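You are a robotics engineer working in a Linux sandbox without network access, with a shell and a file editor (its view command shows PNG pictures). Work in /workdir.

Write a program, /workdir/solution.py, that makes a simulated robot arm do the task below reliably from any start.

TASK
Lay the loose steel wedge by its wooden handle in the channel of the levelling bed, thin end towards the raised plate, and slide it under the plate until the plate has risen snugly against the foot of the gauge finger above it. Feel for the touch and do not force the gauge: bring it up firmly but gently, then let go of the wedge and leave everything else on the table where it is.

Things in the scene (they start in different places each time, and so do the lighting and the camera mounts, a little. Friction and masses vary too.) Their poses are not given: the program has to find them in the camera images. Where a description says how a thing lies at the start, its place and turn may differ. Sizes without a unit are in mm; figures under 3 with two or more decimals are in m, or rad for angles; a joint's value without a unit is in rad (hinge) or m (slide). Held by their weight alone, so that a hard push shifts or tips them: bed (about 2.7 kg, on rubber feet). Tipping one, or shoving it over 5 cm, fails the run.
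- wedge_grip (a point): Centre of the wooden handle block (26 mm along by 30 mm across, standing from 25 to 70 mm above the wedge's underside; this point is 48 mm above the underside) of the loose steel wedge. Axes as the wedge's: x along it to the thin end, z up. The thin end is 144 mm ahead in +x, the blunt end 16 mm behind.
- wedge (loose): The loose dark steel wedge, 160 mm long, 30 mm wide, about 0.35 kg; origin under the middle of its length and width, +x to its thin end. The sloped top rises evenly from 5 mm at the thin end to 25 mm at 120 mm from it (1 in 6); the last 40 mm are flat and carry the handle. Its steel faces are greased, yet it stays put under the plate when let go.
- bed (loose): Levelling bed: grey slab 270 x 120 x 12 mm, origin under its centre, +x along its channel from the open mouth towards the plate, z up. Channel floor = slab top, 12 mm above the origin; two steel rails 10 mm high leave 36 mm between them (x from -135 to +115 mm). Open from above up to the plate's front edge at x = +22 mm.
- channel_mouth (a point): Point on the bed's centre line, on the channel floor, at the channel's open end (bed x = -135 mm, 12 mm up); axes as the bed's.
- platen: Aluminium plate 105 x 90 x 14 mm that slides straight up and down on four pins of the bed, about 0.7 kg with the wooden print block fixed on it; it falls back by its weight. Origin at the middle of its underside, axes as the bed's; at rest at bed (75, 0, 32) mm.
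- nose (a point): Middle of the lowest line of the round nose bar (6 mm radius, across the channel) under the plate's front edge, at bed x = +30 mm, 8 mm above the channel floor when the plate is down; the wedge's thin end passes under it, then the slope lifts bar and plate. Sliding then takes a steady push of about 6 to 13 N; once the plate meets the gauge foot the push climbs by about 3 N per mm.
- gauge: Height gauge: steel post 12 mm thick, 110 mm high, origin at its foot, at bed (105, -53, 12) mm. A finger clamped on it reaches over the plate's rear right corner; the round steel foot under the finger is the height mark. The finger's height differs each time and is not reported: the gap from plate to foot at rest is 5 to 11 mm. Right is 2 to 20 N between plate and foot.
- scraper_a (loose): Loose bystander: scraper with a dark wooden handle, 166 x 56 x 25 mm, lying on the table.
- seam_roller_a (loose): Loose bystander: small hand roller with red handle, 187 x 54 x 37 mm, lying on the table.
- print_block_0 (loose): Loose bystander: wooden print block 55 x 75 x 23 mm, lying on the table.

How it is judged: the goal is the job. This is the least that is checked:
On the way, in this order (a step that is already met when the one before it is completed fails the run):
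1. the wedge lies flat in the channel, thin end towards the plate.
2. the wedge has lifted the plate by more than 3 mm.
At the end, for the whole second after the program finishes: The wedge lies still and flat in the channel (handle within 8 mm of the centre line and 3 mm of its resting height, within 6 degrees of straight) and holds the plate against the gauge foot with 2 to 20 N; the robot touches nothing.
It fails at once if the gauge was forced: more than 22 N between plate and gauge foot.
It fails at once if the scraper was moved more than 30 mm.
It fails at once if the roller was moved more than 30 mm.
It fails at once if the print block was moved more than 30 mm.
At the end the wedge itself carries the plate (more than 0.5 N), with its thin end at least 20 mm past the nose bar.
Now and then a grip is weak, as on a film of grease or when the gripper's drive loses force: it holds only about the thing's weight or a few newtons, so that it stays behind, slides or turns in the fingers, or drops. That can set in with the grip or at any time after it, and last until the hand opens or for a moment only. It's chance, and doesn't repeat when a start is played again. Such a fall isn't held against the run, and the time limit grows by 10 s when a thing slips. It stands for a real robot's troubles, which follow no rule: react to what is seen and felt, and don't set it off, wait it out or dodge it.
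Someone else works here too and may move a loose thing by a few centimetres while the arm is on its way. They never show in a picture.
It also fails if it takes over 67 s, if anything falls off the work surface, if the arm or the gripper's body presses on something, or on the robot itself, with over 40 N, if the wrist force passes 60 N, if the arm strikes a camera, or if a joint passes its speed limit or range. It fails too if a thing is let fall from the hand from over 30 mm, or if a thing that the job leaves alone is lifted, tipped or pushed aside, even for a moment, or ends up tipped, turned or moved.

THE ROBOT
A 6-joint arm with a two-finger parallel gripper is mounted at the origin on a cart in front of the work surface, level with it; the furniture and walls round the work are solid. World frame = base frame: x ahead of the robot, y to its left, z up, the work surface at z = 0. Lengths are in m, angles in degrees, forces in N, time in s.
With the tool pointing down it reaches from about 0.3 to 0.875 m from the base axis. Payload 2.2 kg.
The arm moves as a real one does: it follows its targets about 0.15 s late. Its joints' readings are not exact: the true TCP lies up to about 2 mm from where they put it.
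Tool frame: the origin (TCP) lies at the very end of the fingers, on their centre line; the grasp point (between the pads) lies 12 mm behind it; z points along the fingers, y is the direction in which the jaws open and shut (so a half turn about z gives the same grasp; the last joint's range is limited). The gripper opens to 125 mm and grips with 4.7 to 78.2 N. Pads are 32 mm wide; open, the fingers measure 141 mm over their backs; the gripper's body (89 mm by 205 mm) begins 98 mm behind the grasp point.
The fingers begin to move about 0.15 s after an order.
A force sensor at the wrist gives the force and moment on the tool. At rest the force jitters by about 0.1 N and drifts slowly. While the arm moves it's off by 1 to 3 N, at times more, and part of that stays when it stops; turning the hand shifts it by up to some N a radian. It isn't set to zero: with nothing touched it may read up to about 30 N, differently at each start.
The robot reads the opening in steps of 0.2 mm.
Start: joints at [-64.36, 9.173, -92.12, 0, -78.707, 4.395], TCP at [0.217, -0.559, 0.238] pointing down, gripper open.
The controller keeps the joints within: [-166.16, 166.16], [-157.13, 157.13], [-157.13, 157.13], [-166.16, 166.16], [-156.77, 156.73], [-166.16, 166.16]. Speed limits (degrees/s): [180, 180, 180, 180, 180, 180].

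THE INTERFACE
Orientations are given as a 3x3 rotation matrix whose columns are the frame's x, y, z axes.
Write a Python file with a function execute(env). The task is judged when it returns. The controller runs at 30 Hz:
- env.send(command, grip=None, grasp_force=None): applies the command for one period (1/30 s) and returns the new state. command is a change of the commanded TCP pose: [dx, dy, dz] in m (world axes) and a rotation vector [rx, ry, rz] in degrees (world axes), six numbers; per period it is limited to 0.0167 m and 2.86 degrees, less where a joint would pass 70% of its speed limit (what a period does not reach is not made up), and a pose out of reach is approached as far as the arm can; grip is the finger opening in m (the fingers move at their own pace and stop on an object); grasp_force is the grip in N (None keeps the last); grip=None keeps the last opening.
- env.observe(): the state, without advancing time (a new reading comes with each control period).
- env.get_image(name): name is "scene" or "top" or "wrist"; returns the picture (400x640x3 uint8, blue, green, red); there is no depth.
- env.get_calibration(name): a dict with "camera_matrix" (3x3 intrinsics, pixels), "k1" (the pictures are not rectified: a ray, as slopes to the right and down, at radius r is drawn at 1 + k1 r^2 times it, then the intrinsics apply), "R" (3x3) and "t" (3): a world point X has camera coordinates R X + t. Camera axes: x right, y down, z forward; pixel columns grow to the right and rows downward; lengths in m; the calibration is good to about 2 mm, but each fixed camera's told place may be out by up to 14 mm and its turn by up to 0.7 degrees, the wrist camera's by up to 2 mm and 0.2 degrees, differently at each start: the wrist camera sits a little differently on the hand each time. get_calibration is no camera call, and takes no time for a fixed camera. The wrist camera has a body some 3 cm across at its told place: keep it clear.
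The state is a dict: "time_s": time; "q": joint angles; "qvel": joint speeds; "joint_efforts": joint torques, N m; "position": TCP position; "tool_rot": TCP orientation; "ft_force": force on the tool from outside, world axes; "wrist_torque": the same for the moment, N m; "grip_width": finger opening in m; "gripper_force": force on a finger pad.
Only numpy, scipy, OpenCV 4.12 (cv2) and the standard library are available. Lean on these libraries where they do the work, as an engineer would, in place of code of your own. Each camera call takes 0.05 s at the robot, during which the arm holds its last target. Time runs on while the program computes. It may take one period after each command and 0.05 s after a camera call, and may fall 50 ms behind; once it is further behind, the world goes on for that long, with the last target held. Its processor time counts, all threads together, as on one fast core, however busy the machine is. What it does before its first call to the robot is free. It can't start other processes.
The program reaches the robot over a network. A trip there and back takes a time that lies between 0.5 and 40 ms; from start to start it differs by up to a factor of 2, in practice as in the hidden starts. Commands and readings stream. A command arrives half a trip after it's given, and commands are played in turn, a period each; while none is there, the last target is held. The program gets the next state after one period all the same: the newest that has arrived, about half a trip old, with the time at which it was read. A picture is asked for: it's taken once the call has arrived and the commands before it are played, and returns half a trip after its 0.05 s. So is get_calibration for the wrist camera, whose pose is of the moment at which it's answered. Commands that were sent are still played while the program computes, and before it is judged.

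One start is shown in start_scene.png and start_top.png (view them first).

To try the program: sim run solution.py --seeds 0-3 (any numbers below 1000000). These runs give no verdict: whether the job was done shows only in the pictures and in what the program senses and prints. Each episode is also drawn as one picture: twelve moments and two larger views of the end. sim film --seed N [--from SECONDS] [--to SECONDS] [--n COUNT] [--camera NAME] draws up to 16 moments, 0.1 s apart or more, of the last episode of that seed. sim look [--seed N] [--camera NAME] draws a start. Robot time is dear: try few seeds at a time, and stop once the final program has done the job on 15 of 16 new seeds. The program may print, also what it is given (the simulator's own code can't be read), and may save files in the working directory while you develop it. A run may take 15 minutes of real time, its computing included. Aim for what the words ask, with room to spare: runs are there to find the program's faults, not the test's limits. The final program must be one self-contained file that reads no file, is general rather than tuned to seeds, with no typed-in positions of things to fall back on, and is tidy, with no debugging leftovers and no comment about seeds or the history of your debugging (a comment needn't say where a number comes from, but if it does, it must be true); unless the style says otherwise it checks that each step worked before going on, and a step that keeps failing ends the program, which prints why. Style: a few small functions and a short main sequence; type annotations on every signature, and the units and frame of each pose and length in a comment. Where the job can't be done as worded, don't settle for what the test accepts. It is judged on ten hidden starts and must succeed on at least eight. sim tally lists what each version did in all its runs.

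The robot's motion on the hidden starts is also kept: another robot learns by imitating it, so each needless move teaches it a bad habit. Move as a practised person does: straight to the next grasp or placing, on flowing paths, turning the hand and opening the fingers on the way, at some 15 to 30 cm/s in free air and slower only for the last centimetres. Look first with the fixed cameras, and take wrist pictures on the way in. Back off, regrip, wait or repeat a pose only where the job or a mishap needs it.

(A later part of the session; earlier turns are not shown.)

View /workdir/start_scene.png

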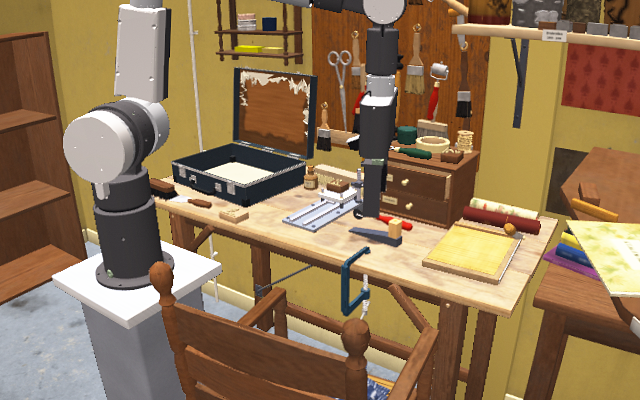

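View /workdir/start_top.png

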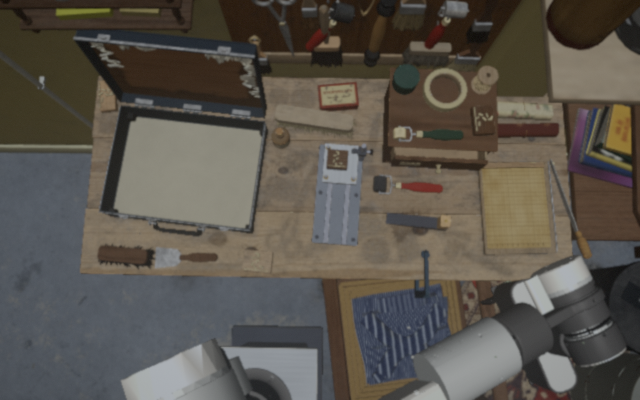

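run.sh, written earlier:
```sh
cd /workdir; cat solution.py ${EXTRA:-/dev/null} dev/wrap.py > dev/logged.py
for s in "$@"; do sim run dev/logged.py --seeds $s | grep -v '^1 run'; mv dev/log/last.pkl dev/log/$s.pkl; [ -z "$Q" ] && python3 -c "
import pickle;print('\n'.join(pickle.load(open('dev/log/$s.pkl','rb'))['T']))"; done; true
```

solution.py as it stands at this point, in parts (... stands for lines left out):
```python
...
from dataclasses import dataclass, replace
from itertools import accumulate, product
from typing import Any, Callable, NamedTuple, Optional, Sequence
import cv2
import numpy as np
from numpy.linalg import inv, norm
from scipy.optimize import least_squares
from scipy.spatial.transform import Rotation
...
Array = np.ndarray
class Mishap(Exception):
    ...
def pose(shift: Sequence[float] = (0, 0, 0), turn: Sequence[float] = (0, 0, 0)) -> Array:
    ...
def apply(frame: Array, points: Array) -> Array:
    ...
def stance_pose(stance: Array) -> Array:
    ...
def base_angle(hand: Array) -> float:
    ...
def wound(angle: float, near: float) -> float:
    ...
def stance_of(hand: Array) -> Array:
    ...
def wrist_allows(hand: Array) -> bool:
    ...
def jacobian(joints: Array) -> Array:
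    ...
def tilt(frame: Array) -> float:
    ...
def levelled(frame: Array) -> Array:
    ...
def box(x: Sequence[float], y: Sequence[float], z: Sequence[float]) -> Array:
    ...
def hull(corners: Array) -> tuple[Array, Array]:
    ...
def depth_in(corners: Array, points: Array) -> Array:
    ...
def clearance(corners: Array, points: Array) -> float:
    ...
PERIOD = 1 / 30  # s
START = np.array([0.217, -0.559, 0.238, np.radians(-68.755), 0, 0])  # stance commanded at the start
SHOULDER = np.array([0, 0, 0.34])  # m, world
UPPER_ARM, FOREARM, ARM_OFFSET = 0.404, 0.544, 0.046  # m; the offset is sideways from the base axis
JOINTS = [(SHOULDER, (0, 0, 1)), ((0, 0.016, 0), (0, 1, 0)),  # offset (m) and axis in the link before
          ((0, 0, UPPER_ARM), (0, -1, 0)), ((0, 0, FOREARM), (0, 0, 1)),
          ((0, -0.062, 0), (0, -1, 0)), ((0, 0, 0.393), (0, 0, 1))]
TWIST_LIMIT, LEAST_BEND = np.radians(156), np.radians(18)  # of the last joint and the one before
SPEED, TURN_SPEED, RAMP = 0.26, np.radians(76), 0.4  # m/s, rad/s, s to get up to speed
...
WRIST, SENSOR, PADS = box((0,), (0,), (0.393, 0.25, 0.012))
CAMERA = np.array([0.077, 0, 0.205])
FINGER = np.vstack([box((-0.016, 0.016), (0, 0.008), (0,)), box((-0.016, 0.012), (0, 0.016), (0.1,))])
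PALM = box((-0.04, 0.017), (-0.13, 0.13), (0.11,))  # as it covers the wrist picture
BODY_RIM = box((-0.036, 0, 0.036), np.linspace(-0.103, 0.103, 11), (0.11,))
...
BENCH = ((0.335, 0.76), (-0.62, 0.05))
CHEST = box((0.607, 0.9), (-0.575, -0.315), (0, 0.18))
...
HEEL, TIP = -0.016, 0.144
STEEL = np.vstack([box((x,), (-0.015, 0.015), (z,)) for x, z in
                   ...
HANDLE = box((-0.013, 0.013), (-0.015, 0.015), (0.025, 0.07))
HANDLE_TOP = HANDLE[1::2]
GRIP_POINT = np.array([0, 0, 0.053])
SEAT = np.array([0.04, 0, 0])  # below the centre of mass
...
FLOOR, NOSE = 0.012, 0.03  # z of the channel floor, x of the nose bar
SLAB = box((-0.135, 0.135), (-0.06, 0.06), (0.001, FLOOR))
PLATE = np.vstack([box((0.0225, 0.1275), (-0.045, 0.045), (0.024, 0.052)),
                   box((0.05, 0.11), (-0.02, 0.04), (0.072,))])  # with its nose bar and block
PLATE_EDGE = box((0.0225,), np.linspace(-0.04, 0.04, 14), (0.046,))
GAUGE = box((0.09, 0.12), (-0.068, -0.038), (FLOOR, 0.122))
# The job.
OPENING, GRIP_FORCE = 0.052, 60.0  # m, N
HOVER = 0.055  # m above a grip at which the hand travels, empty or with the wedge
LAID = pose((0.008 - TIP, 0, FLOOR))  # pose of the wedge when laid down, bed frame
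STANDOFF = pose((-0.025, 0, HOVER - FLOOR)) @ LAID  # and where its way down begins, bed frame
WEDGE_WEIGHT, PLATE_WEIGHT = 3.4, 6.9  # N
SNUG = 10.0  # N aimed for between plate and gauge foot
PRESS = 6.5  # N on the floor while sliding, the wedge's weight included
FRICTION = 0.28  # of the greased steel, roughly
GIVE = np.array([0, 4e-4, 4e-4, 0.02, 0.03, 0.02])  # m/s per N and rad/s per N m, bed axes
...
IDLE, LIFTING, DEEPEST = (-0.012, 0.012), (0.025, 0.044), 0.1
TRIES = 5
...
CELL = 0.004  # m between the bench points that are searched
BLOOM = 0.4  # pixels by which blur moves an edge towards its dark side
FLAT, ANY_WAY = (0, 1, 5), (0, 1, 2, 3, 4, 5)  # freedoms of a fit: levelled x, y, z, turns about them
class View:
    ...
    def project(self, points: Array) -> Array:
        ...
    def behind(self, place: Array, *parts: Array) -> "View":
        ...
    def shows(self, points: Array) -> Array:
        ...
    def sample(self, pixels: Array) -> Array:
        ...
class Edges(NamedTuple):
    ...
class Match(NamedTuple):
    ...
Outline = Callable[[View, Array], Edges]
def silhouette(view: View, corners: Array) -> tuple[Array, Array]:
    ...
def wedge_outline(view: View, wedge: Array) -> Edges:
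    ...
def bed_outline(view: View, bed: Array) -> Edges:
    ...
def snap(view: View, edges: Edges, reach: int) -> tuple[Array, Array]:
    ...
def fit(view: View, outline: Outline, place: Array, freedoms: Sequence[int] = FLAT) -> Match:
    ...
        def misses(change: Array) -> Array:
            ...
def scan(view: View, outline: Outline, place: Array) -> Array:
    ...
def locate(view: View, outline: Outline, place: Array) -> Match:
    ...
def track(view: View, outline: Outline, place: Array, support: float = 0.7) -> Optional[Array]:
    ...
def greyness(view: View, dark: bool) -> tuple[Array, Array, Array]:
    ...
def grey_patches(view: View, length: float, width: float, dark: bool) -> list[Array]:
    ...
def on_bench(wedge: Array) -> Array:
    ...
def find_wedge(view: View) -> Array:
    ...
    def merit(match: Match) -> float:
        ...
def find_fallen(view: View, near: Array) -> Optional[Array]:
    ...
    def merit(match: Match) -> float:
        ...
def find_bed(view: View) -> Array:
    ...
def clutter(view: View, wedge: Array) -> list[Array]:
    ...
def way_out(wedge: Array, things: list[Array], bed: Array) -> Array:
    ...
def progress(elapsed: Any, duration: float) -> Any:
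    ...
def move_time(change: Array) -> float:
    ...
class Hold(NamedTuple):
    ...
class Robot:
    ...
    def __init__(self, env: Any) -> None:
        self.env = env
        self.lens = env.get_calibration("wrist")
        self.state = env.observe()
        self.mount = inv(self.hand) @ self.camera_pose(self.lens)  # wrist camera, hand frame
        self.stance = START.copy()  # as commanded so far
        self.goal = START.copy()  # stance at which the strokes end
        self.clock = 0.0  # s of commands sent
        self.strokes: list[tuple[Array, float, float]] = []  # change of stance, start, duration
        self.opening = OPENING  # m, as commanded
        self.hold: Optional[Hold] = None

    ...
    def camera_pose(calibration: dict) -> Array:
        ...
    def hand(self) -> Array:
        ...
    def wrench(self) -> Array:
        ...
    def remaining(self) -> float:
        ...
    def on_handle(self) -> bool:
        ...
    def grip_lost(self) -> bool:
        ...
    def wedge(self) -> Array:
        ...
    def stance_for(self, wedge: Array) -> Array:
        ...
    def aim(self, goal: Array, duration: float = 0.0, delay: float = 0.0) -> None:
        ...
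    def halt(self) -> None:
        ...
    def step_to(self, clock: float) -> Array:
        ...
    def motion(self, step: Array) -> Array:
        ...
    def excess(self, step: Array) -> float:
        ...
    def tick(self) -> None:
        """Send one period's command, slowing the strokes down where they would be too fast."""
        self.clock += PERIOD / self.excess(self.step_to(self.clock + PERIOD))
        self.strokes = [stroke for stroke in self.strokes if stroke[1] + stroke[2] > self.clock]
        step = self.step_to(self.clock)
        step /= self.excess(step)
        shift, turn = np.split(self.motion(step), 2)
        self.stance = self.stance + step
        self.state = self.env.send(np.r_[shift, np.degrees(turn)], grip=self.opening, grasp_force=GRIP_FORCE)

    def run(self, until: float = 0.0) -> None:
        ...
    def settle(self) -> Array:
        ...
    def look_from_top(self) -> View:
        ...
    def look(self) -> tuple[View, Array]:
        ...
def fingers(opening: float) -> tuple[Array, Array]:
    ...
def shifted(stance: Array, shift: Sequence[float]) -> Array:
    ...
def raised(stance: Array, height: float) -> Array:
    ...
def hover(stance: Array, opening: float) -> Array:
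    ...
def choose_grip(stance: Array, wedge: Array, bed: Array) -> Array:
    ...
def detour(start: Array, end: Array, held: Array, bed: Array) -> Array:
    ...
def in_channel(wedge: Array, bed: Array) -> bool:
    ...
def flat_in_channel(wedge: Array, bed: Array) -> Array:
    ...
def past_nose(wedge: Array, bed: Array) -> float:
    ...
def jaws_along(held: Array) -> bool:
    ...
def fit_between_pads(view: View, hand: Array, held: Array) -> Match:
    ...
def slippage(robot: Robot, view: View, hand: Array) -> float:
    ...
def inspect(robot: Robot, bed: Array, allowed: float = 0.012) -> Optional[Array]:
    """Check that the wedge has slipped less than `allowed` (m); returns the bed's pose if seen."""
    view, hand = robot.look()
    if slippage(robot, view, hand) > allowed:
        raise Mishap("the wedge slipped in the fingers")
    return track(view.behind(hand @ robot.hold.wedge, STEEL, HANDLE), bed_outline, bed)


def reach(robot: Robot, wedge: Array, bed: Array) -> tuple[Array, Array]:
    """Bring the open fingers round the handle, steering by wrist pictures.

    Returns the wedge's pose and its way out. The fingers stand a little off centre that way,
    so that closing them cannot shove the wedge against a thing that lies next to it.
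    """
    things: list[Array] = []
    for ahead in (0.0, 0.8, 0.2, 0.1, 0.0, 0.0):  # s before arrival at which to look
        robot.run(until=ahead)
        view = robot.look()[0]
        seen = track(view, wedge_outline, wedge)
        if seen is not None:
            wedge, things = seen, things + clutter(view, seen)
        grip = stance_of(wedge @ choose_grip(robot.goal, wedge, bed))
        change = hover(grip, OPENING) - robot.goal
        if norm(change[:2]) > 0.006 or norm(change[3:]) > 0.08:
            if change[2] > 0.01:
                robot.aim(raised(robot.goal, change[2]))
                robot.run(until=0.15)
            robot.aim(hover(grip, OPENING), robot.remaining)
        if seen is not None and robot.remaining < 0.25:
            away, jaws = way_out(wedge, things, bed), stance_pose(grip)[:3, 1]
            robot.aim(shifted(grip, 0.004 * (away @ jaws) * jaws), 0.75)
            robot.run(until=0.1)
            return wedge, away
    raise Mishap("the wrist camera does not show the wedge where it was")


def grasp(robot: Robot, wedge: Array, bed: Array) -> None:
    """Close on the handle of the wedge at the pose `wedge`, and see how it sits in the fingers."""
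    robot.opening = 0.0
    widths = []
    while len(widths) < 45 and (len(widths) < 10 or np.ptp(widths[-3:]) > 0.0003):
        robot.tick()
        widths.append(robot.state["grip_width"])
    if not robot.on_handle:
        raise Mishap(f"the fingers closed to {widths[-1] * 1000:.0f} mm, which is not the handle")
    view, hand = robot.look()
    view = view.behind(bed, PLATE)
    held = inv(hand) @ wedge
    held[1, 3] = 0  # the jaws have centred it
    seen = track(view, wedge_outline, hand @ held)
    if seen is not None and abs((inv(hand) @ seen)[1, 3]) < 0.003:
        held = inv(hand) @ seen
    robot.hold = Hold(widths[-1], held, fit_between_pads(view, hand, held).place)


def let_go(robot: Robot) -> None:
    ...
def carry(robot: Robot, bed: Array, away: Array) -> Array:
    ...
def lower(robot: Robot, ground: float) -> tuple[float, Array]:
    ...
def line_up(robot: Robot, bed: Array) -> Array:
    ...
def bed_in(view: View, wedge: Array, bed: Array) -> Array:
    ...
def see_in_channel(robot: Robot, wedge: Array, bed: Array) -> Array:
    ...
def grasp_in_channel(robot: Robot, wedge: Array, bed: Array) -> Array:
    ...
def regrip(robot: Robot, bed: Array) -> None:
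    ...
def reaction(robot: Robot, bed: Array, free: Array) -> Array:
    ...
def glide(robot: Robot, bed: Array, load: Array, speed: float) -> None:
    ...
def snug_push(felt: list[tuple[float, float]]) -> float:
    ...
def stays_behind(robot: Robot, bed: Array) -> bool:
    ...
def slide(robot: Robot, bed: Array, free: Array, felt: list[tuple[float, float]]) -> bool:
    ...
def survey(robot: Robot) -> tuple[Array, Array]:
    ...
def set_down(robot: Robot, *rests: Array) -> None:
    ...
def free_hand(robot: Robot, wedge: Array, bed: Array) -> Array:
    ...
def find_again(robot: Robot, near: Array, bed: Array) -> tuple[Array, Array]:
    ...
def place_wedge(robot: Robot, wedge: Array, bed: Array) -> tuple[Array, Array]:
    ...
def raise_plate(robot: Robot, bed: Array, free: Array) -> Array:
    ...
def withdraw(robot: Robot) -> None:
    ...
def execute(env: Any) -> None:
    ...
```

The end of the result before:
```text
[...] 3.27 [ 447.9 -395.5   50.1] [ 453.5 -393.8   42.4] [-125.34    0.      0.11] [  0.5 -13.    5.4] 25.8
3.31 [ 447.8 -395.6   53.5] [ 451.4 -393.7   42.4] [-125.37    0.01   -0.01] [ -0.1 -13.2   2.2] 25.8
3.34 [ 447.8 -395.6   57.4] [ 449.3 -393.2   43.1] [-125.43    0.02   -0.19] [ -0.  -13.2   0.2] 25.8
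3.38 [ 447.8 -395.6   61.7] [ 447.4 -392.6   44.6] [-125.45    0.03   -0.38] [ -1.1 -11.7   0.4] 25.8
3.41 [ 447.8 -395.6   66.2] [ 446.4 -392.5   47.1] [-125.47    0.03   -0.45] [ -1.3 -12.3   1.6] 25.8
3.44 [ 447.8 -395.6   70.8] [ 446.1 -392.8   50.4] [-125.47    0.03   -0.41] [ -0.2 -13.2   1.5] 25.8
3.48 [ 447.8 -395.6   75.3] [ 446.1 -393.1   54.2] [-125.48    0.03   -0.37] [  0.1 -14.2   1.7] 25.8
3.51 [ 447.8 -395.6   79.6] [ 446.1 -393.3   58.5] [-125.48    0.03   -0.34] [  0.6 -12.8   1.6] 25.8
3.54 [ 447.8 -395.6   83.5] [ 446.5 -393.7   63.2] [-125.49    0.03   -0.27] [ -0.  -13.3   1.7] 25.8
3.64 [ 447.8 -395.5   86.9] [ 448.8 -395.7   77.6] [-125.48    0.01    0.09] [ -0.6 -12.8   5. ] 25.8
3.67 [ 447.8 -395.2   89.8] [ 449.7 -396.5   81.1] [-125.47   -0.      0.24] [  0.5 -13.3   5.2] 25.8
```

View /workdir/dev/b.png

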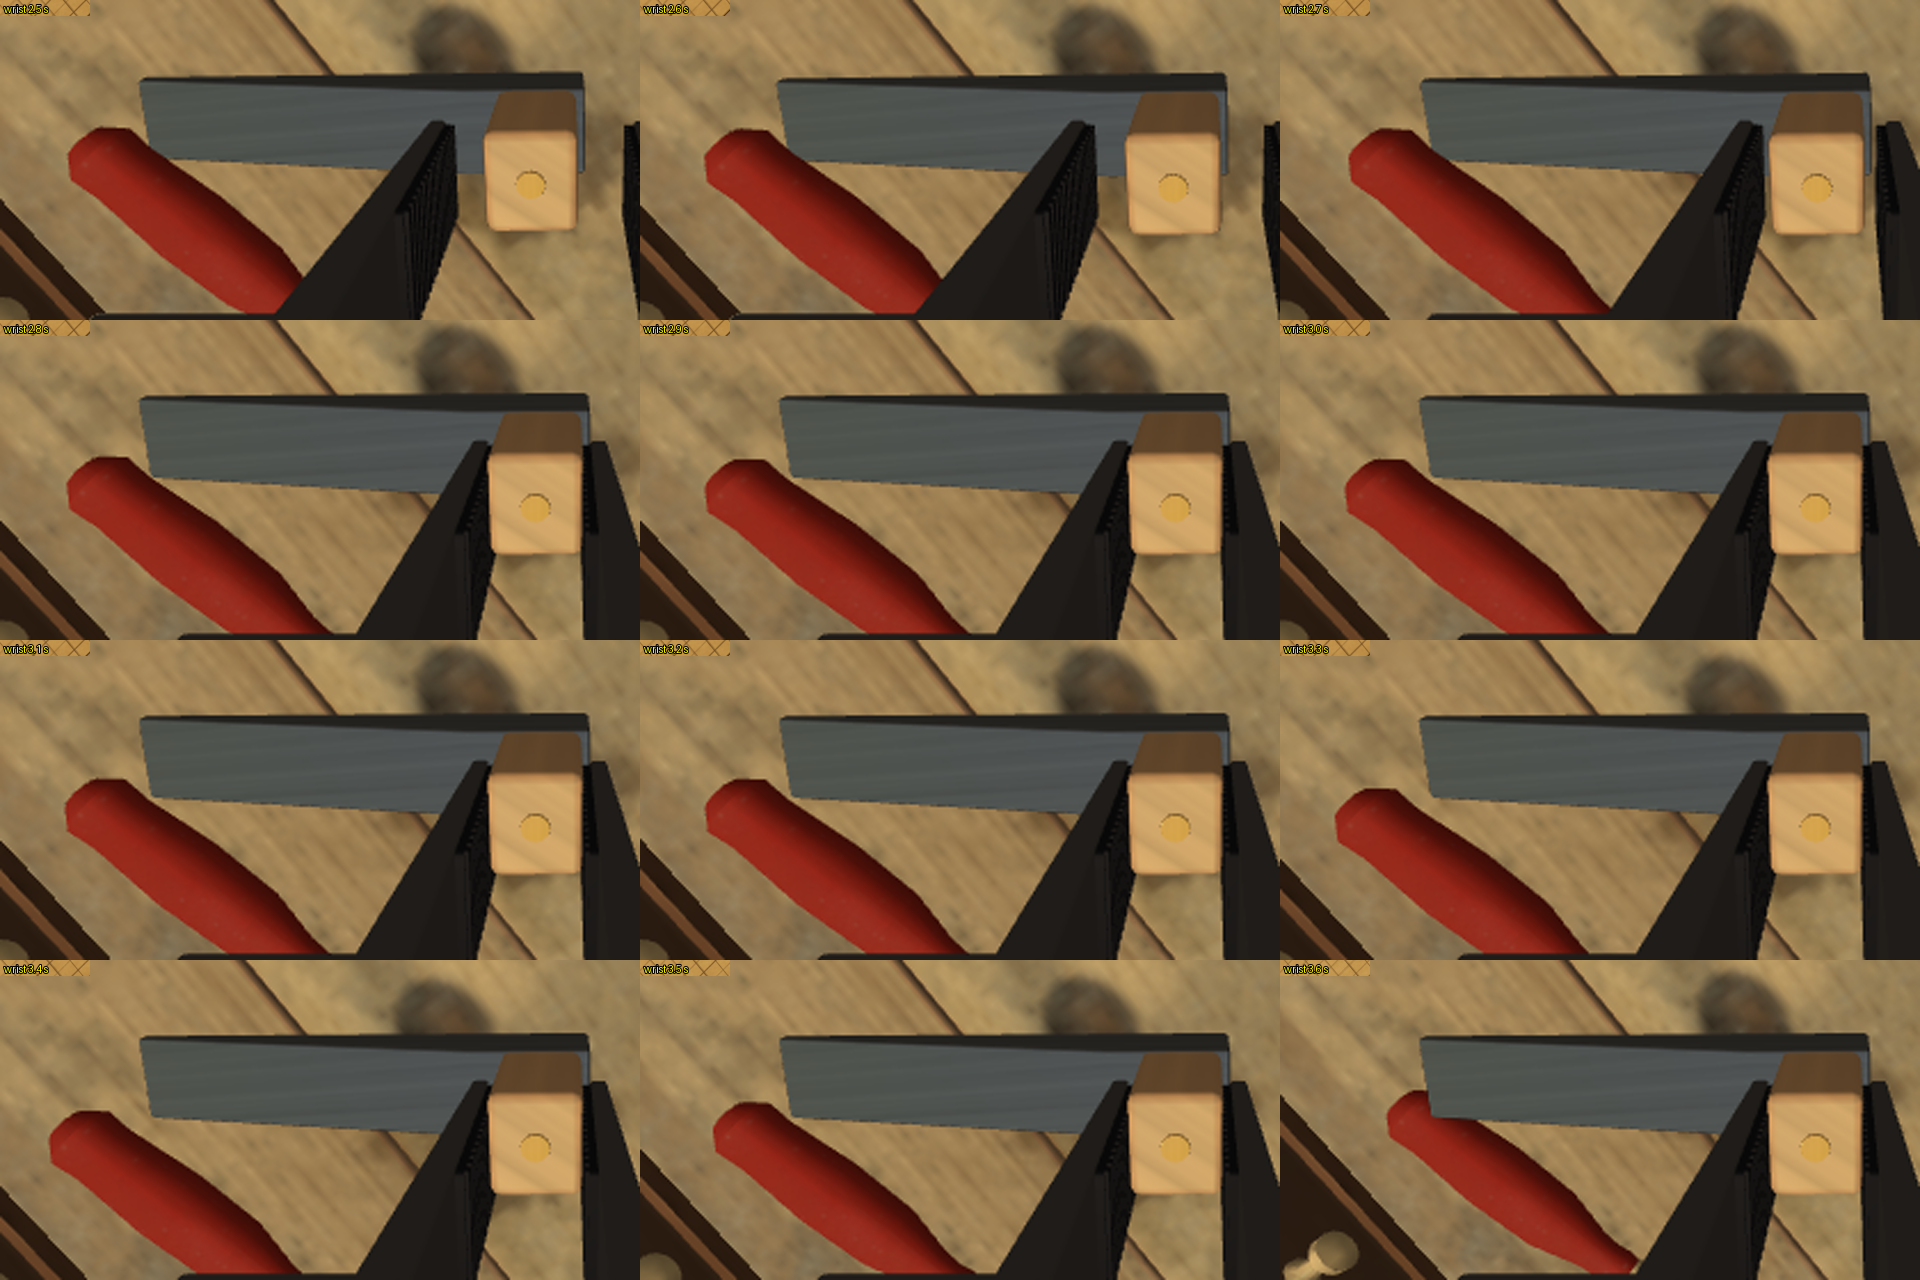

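```bash
cd /workdir && python3 - <<'E'
s=open('solution.py').read()
a='''    robot.opening = 0.0
    widths = []
    while len(widths) < 45 and (len(widths) < 10 or'''
assert a in s
s=s.replace(a,'''    for opening in np.arange(0.038, 0.0245, -0.001):  # gently, so that the wedge is not jolted
        robot.opening = opening
        robot.tick()
    robot.opening = 0.0
    widths = []
    while len(widths) < 45 and (len(widths) < 7 or''')
open('solution.py','w').write(s)
E
Q=1 bash dev/run.sh 2001; sim tally | tail -2; python3 -c "
import pickle,numpy as np
L=pickle.load(open('dev/log/2001.pkl','rb'))
for cmd,k,s in L['S']:
  if 2.4<s['time_s']<3.9: print('%.2f'%s['time_s'],(np.array(s['position'])*1e3).round(1),np.round(s['ft_force'],1),round(k['grip']*1e3),round(s['grip_width']*1e3,1),round(s['gripper_force'],1))
"
```

```text
seed 2001: ran (17.85 s, 0.18 s of it while the program computed)
  peaks (forces smoothed over 0.04 s; joint_speed as a share of its limit): {'wrist_N': 16.04, 'joint_speed': 0.38}
  printed:
    idle 1.8 lift 7.1 target 14.8 past 79.5 [-1.54e+01 -6.10e-01  7.38e+00  1.00e-02 -2.60e-01 -2.00e-02] (2.2 1.8 -41.8 | 90.3 0.0 -0.0) (-34.5 0.0 12.2 | -0.1 -0.1 0.1)
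    Done: the plate is snug, with the thin end 79 mm past the nose bar.
seed 2001 drawn, picture: /workdir/pics/film_59_2001.png
version 28, dev/logged.py: 1 runs, on seeds 2001; peak wrist force 16 N, highest fall 0 mm, largest shift of a thing to be left alone 9 mm
The program as it stands hasn't run.
2.42 [ 454.6 -392.9   57.4] [ -0.4 -12.5   6.3] 52 52.0 0.0
2.46 [ 454.6 -392.5   53.3] [ -0.2 -12.1   5.9] 52 52.0 0.0
2.49 [ 454.7 -392.3   49.9] [ -1.3 -12.8   6.2] 52 52.0 0.0
2.52 [ 454.8 -392.1   47.1] [ -1.  -12.3   5.9] 38 52.0 0.0
2.56 [ 455.1 -392.    45. ] [ -0.3 -12.4   6. ] 37 52.0 0.0
2.59 [ 455.3 -392.    43.6] [ -0.6 -12.7   6.2] 36 52.0 0.0
2.62 [ 455.6 -392.1   42.7] [ -0.1 -12.6   5.9] 35 52.0 0.0
2.66 [ 455.9 -392.3   42.3] [ -0.3 -12.5   6.4] 34 51.6 0.0
2.69 [ 456.3 -392.5   42.2] [  0.  -12.8   6.3] 33 47.5 0.0
2.73 [ 456.6 -392.7   42.2] [  0.  -12.4   6.7] 32 42.2 0.0
2.76 [ 456.8 -392.9   42.3] [  0.1 -12.5   6.6] 31 38.8 0.0
2.79 [ 456.9 -392.9   42.4] [ -0.  -12.5   7. ] 30 36.8 0.0
2.83 [ 456.9 -392.9   42.3] [  0.1 -12.5   6.9] 29 35.3 0.0
2.86 [ 456.9 -392.9   42.2] [ -0.2 -12.4   6.9] 28 33.9 0.0
2.89 [ 456.9 -392.9   42.2] [  0.1 -12.6   6.8] 27 32.7 0.0
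2.92 [ 456.9 -392.9   42.2] [ -0.1 -12.6   6.9] 26 31.7 0.0
2.96 [ 456.9 -392.9   42.2] [  0.1 -12.4   7. ] 25 30.7 0.0
2.99 [ 456.8 -392.8   42.1] [ -0.  -12.3   6.8] 0 29.7 0.0
3.02 [ 456.7 -392.8   42. ] [ -0.1 -12.3   6.9] 0 28.8 0.0
3.06 [ 456.7 -392.7   41.9] [ -0.1 -12.6   6.9] 0 27.6 0.0
3.09 [ 456.6 -392.7   41.8] [ -0.1 -12.8   7. ] 0 26.6 0.0
3.12 [ 456.6 -392.5   41.8] [ -0.1 -11.1   6.7] 0 25.8 53.3
3.16 [ 456.7 -392.6   41.8] [ -0.2 -12.2   7.7] 0 25.8 59.9
3.19 [ 456.6 -392.5   41.8] [ -0.2 -11.8   8.3] 0 25.8 59.9
3.28 [ 456.6 -392.5   41.8] [ -0.2 -11.9   8.5] 0 25.8 59.9
3.32 [ 456.6 -392.6   41.8] [ -0.  -11.6   8.8] 0 25.8 59.9
3.35 [ 456.7 -392.6   41.8] [ -0.1 -11.6   8.8] 0 25.8 59.9
3.38 [ 456.6 -392.6   41.8] [ -0.  -11.8   8.8] 0 25.8 59.9
3.42 [ 456.6 -392.6   41.8] [  0.  -11.7   9.5] 0 25.8 59.9
3.45 [ 456.6 -392.5   41.8] [  0.3 -11.9  10.4] 0 25.8 59.9
3.48 [ 456.6 -392.6   41.8] [  0.5 -12.2  12. ] 0 25.8 59.9
3.52 [ 456.6 -392.6   41.8] [  1.8 -11.8  12.5] 0 25.8 59.9
3.55 [ 456.4 -392.7   41.8] [  3.2 -11.3  10.7] 0 25.8 59.9
3.58 [ 455.6 -393.1   41.8] [  3.3 -12.6   9.6] 0 25.8 59.9
3.62 [ 454.  -393.4   41.8] [  1.9 -13.1   7.6] 0 25.8 59.9
3.65 [ 452.1 -393.7   41.8] [  0.4 -13.2   4.4] 0 25.8 59.9
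3.68 [ 450.2 -393.7   42.1] [  0.7 -13.8   3.2] 0 25.8 59.9
3.72 [ 448.1 -393.3   43. ] [ -0.5 -12.7   1.9] 0 25.8 59.9
3.75 [ 446.3 -392.7   44.7] [ -1.7 -11.3   1.2] 0 25.8 59.9
3.78 [ 445.5 -392.8   47.2] [ -1.4 -11.4   2.4] 0 25.8 59.9
3.82 [ 445.3 -393.    50.4] [ -0.2 -11.6   2.2] 0 25.8 59.9
3.85 [ 445.3 -393.3   54.2] [ -1.3 -12.6   2. ] 0 25.8 59.9
3.88 [ 445.5 -393.5   58.6] [ -2.1 -12.7   2.4] 0 25.8 59.9
```

```bash
cd /workdir && F=""; for t in "2.9 3.0" "3.1 3.2" "3.3 3.4" "3.5 3.6" "3.7 3.8" "3.9 4.0"; do set -- $t; F="$F $(sim film --seed 2001 --camera wrist --from $1 --to $2 --n 2 | cut -d' ' -f2)"; done; python3 -c "
import cv2,numpy as np,pickle
I=[];P=[]
for f in '$F'.split():
  im=cv2.imread(f)
  for x in (im[:,:600],im[:,600:]):
    y=cv2.resize(x[190:330,50:330],(640,320),interpolation=cv2.INTER_CUBIC);y[:16,:90]=x[:16,:90];I.append(y)
I+=[np.clip(128+2*(I[i+1].astype(int)-I[i]),0,255).astype(np.uint8) for i in (0,1,2)]
cv2.imwrite('dev/b.png',np.vstack([np.hstack(I[i:i+3]) for i in range(0,15,3)]))"
```

View /workdir/dev/b.png

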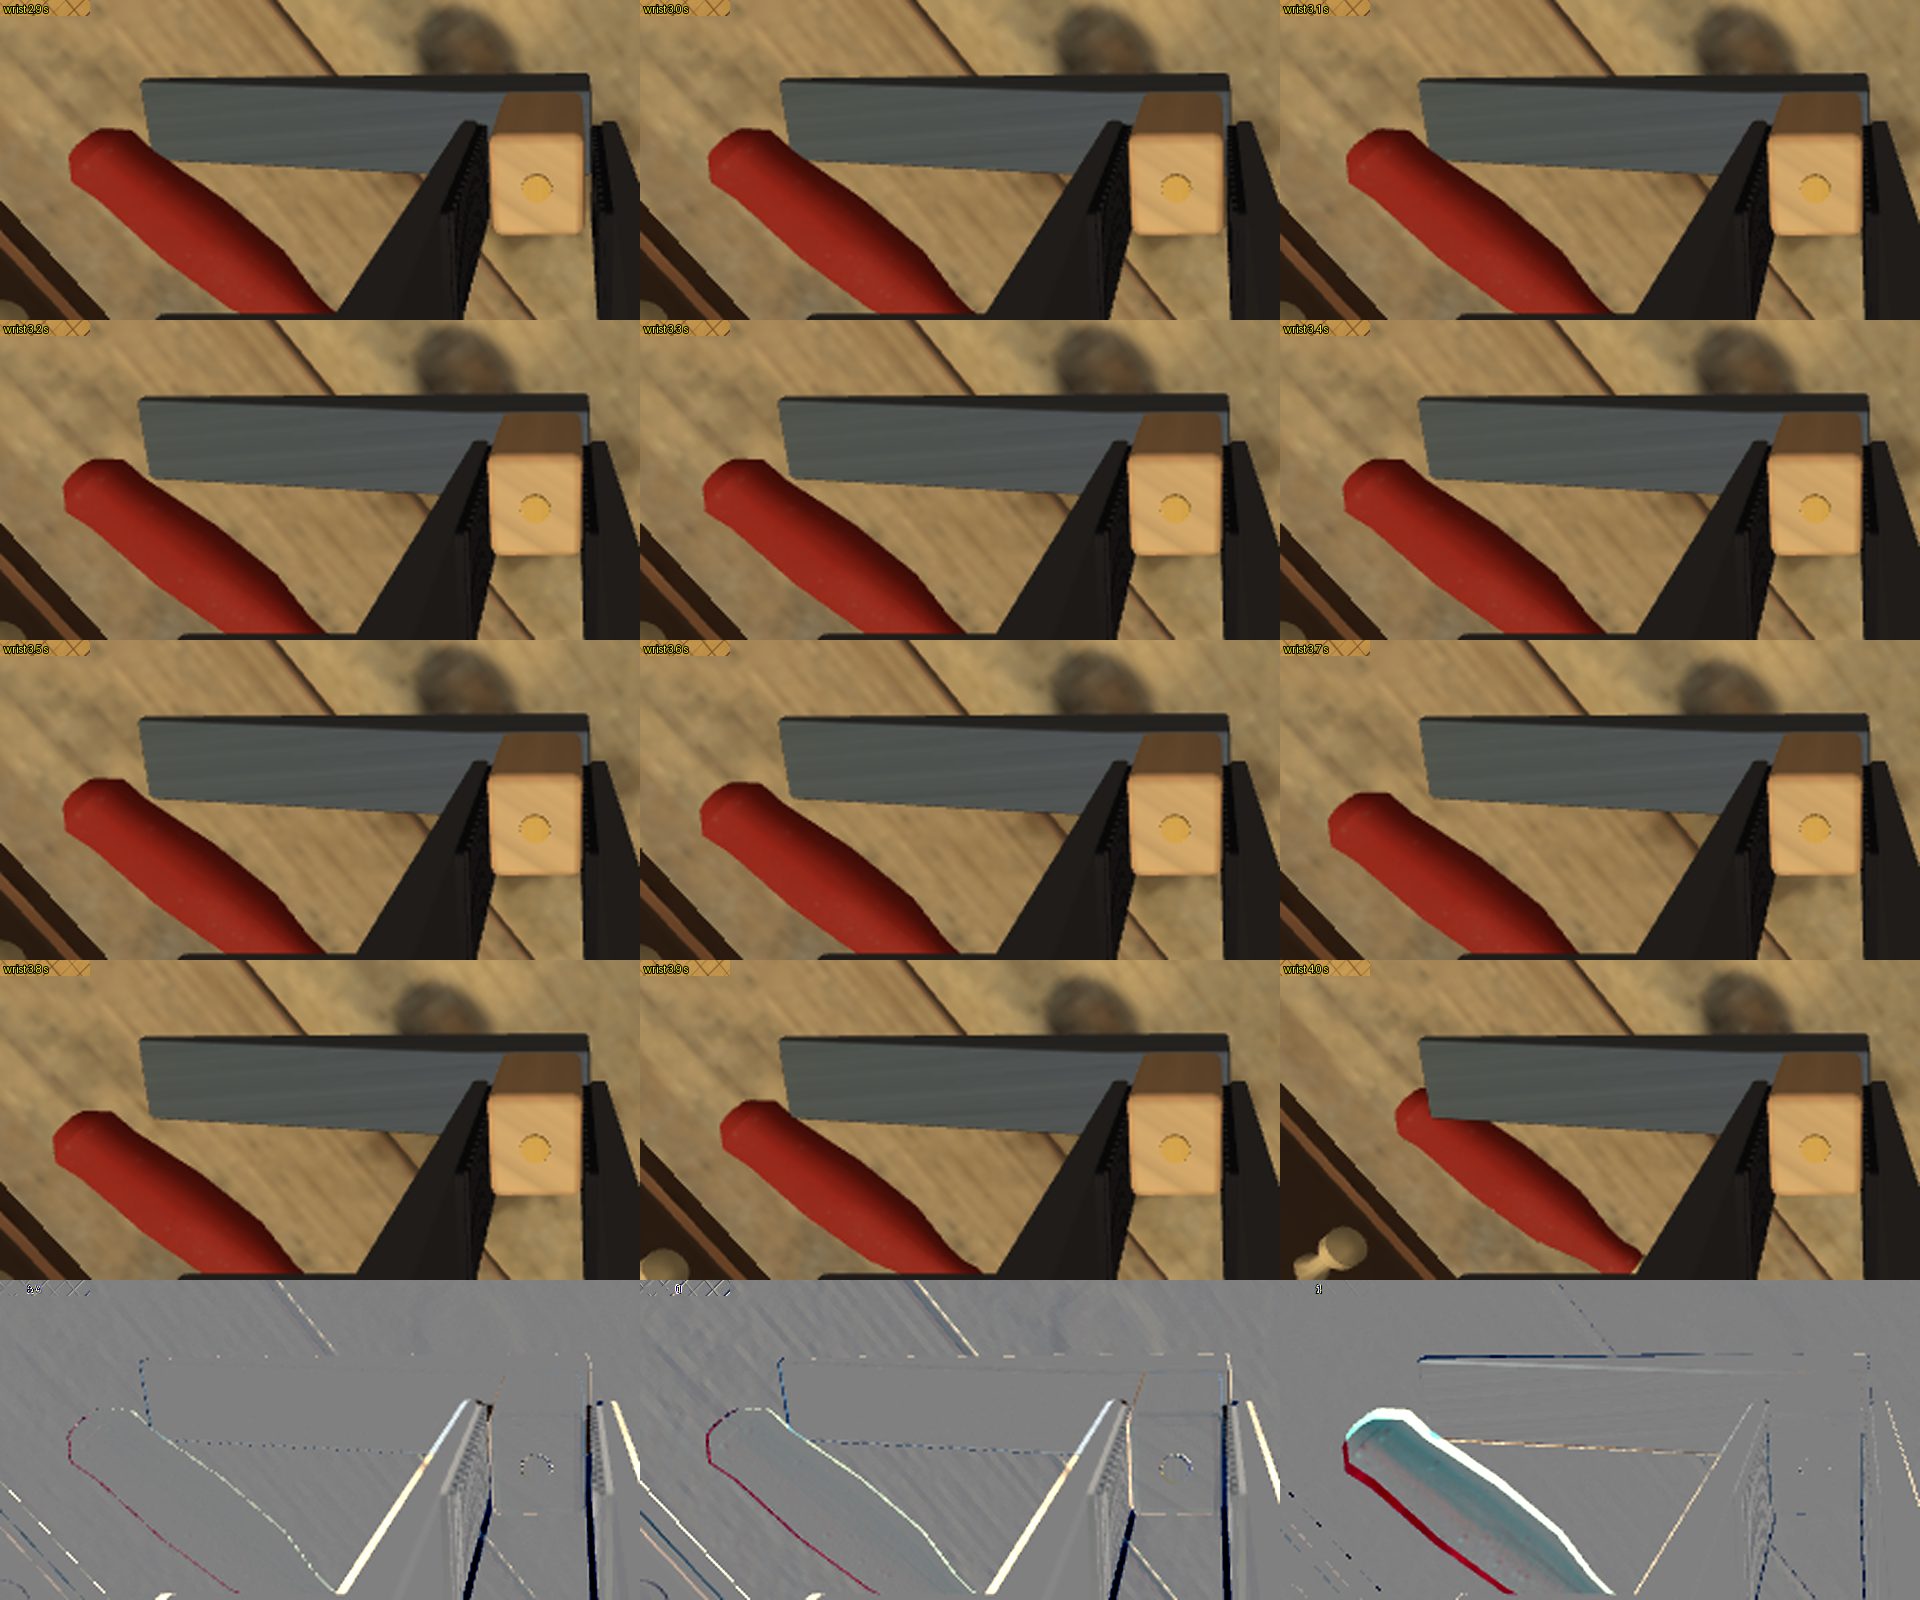

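```bash
cd /workdir && python3 - <<'E'
s=open('solution.py').read()
def rep(a,b):
    global s
    assert s.count(a)==1,a
    s=s.replace(a,b)
i=s.index('def grasp(');j=s.index('    view, hand = robot.look()\n    view = view.behind(bed, PLATE)')
s=s[:i]+'''def close_fingers(robot: Robot) -> None:
    """Close lightly on the handle and then tighten, so that the wedge is not jolted."""
    robot.opening, robot.force = 0.038, LIGHT_GRIP
    widths = []
    while len(widths) < 45 and (len(widths) < 10 or np.ptp(widths[-2:]) > 0.0003):
        robot.opening = max(robot.opening - 0.002, 0)
        robot.tick()
        widths.append(robot.state["grip_width"])
    robot.opening = 0.0
    for force in (*np.geomspace(LIGHT_GRIP, FIRM_GRIP, 6)[1:], *[FIRM_GRIP] * 3):
        robot.force = float(force)
        robot.tick()
    if not robot.on_handle:
        raise Mishap(f"the fingers closed to {robot.state['grip_width'] * 1000:.0f} mm, not on the handle")


def grasp(robot: Robot, wedge: Array, bed: Array) -> None:
    """Take hold of the wedge at the pose `wedge`, and see how it sits in the fingers."""
    close_fingers(robot)
'''+s[j:]
rep('Hold(widths[-1], held','Hold(robot.state["grip_width"], held')
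rep('OPENING, GRIP_FORCE = 0.052, 60.0  # m, N','OPENING, LIGHT_GRIP, FIRM_GRIP = 0.052, 6.0, 60.0  # m, N, N')
rep('grasp_force=GRIP_FORCE','grasp_force=self.force')
rep('self.opening = OPENING  # m, as commanded','self.opening, self.force = OPENING, FIRM_GRIP  # m and N, as commanded')
rep('0.004 * (away @ jaws) * jaws','0.004 * np.tanh(3 * away @ jaws) * jaws')
open('solution.py','w').write(s)
E
Q=1 bash dev/run.sh 2001; sim tally | tail -2; python3 -c "
import pickle,numpy as np
L=pickle.load(open('dev/log/2001.pkl','rb'))
for cmd,k,s in L['S']:
  if 2.4<s['time_s']<3.9: print('%.2f'%s['time_s'],(np.array(s['position'])*1e3).round(1),np.round(s['ft_force'],1),round(k['grip']*1e3),round(k['grasp_force']),round(s['grip_width']*1e3,1),round(s['gripper_force'],1))
"
```

```text
seed 2001: ran (17.87 s, 0.17 s of it while the program computed)
  peaks (forces smoothed over 0.04 s; joint_speed as a share of its limit): {'wrist_N': 16.0, 'joint_speed': 0.38}
  printed:
    idle 1.8 lift 7.1 target 14.8 past 79.7 [-15.25  -0.54   7.76   0.02  -0.17  -0.03] (2.2 1.8 -42.2 | 90.2 0.1 0.0) (-34.3 0.3 12.2 | -0.2 -0.1 0.1)
    Done: the plate is snug, with the thin end 79 mm past the nose bar.
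seed 2001 drawn, picture: /workdir/pics/film_60_2001.png
version 29, dev/logged.py: 1 runs, on seeds 2001; peak wrist force 16 N, highest fall 0 mm, largest shift of a thing to be left alone 8 mm
The program as it stands hasn't run.
2.42 [ 453.7 -392.2   57.3] [ -0.4 -12.5   6.3] 52 60 52.0 0.0
2.46 [ 453.6 -391.8   53.3] [ -0.2 -12.1   6. ] 52 60 52.0 0.0
2.49 [ 453.6 -391.5   49.9] [ -1.3 -12.8   6.2] 52 60 52.0 0.0
2.52 [ 453.7 -391.3   47.1] [ -1.  -12.3   6. ] 36 6 52.0 0.0
2.56 [ 453.9 -391.2   45. ] [ -0.3 -12.4   6.1] 34 6 52.0 0.0
2.59 [ 454.1 -391.1   43.6] [ -0.6 -12.7   6.1] 32 6 52.0 0.0
2.62 [ 454.4 -391.2   42.7] [ -0.1 -12.6   5.9] 30 6 52.0 0.0
2.66 [ 454.7 -391.4   42.3] [ -0.3 -12.5   6.4] 28 6 51.6 0.0
2.69 [ 455.  -391.6   42.2] [  0.  -12.8   6.3] 26 6 47.5 0.0
2.73 [ 455.4 -391.8   42.2] [  0.  -12.4   6.6] 24 6 41.0 0.0
2.76 [ 455.6 -392.    42.3] [  0.1 -12.5   6.7] 22 6 36.1 0.0
2.79 [ 455.7 -392.1   42.4] [ -0.  -12.5   7. ] 20 6 32.7 0.0
2.83 [ 455.7 -392.1   42.3] [  0.1 -12.5   6.9] 18 6 29.9 0.0
2.86 [ 455.8 -392.1   42.2] [  0.6 -12.5   6.8] 16 6 27.6 0.3
2.89 [ 456.2 -392.3   42.3] [  1.3 -12.9   4.5] 14 6 26.0 6.0
2.92 [ 456.1 -392.2   42.3] [  0.6 -12.9   5.1] 12 6 26.0 6.0
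2.96 [ 456.1 -392.2   42.2] [  0.9 -12.6   6.7] 0 10 26.0 9.5
2.99 [ 456.1 -392.2   42.3] [  0.8 -12.5   7.3] 0 15 26.0 15.0
3.02 [ 456.1 -392.2   42.2] [  0.8 -12.5   7.3] 0 24 26.0 23.8
3.06 [ 456.  -392.2   42.3] [  0.7 -12.7   7.8] 0 38 25.8 37.8
3.09 [ 456.  -392.1   42.2] [  0.6 -12.7   8.2] 0 60 25.8 59.9
3.12 [ 456.  -392.2   42.2] [  0.8 -12.3   9. ] 0 60 25.8 59.9
3.16 [ 456.1 -392.2   42.3] [  0.5 -12.5   9.2] 0 60 25.8 59.9
3.19 [ 456.  -392.1   42.2] [  0.5 -12.2   9.8] 0 60 25.8 59.9
3.28 [ 456.  -392.1   42.2] [  0.6 -12.2  10.7] 0 60 25.8 59.9
3.32 [ 456.  -392.2   42.2] [  0.6 -12.1  11. ] 0 60 25.8 59.9
3.35 [ 456.1 -392.2   42.3] [  0.6 -12.   11.3] 0 60 25.8 59.9
3.38 [ 456.  -392.2   42.2] [  0.8 -12.1  11.7] 0 60 25.8 59.9
3.42 [ 456.  -392.2   42.2] [  0.8 -12.1  12.2] 0 60 25.8 59.9
3.45 [ 456.  -392.1   42.2] [  1.1 -12.3  13.3] 0 60 25.8 59.9
3.48 [ 456.  -392.2   42.2] [  1.7 -12.5  14.5] 0 60 25.8 59.9
3.52 [ 456.  -392.2   42.3] [  3.1 -12.4  14.8] 0 60 25.8 59.9
3.55 [ 455.7 -392.3   42.2] [  4.2 -12.3  12.9] 0 60 25.8 59.9
3.58 [ 454.7 -392.4   42.2] [  3.4 -12.8  12.6] 0 60 25.8 59.9
3.62 [ 453.3 -392.6   42.3] [  2.1 -13.   10.3] 0 60 25.8 59.9
3.65 [ 451.8 -392.8   42.2] [  1.4 -13.2   6.7] 0 60 25.8 59.9
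3.68 [ 450.  -392.7   42.4] [  1.4 -13.8   5. ] 0 60 25.8 59.9
3.72 [ 447.8 -392.2   43.2] [  0.7 -13.2   2.6] 0 60 25.8 59.9
3.75 [ 445.4 -391.4   44.6] [ -1.7 -11.5   1.6] 0 60 25.8 59.9
3.78 [ 443.9 -390.9   46.7] [ -1.9 -11.    2.1] 0 60 25.8 59.9
3.82 [ 443.4 -391.    49.7] [ -0.7 -11.2   1.9] 0 60 25.8 59.9
3.85 [ 443.4 -391.3   53.4] [ -1.4 -12.5   1.7] 0 60 25.8 59.9
3.88 [ 443.7 -391.7   57.8] [ -2.2 -12.7   2.3] 0 60 25.8 59.9
```

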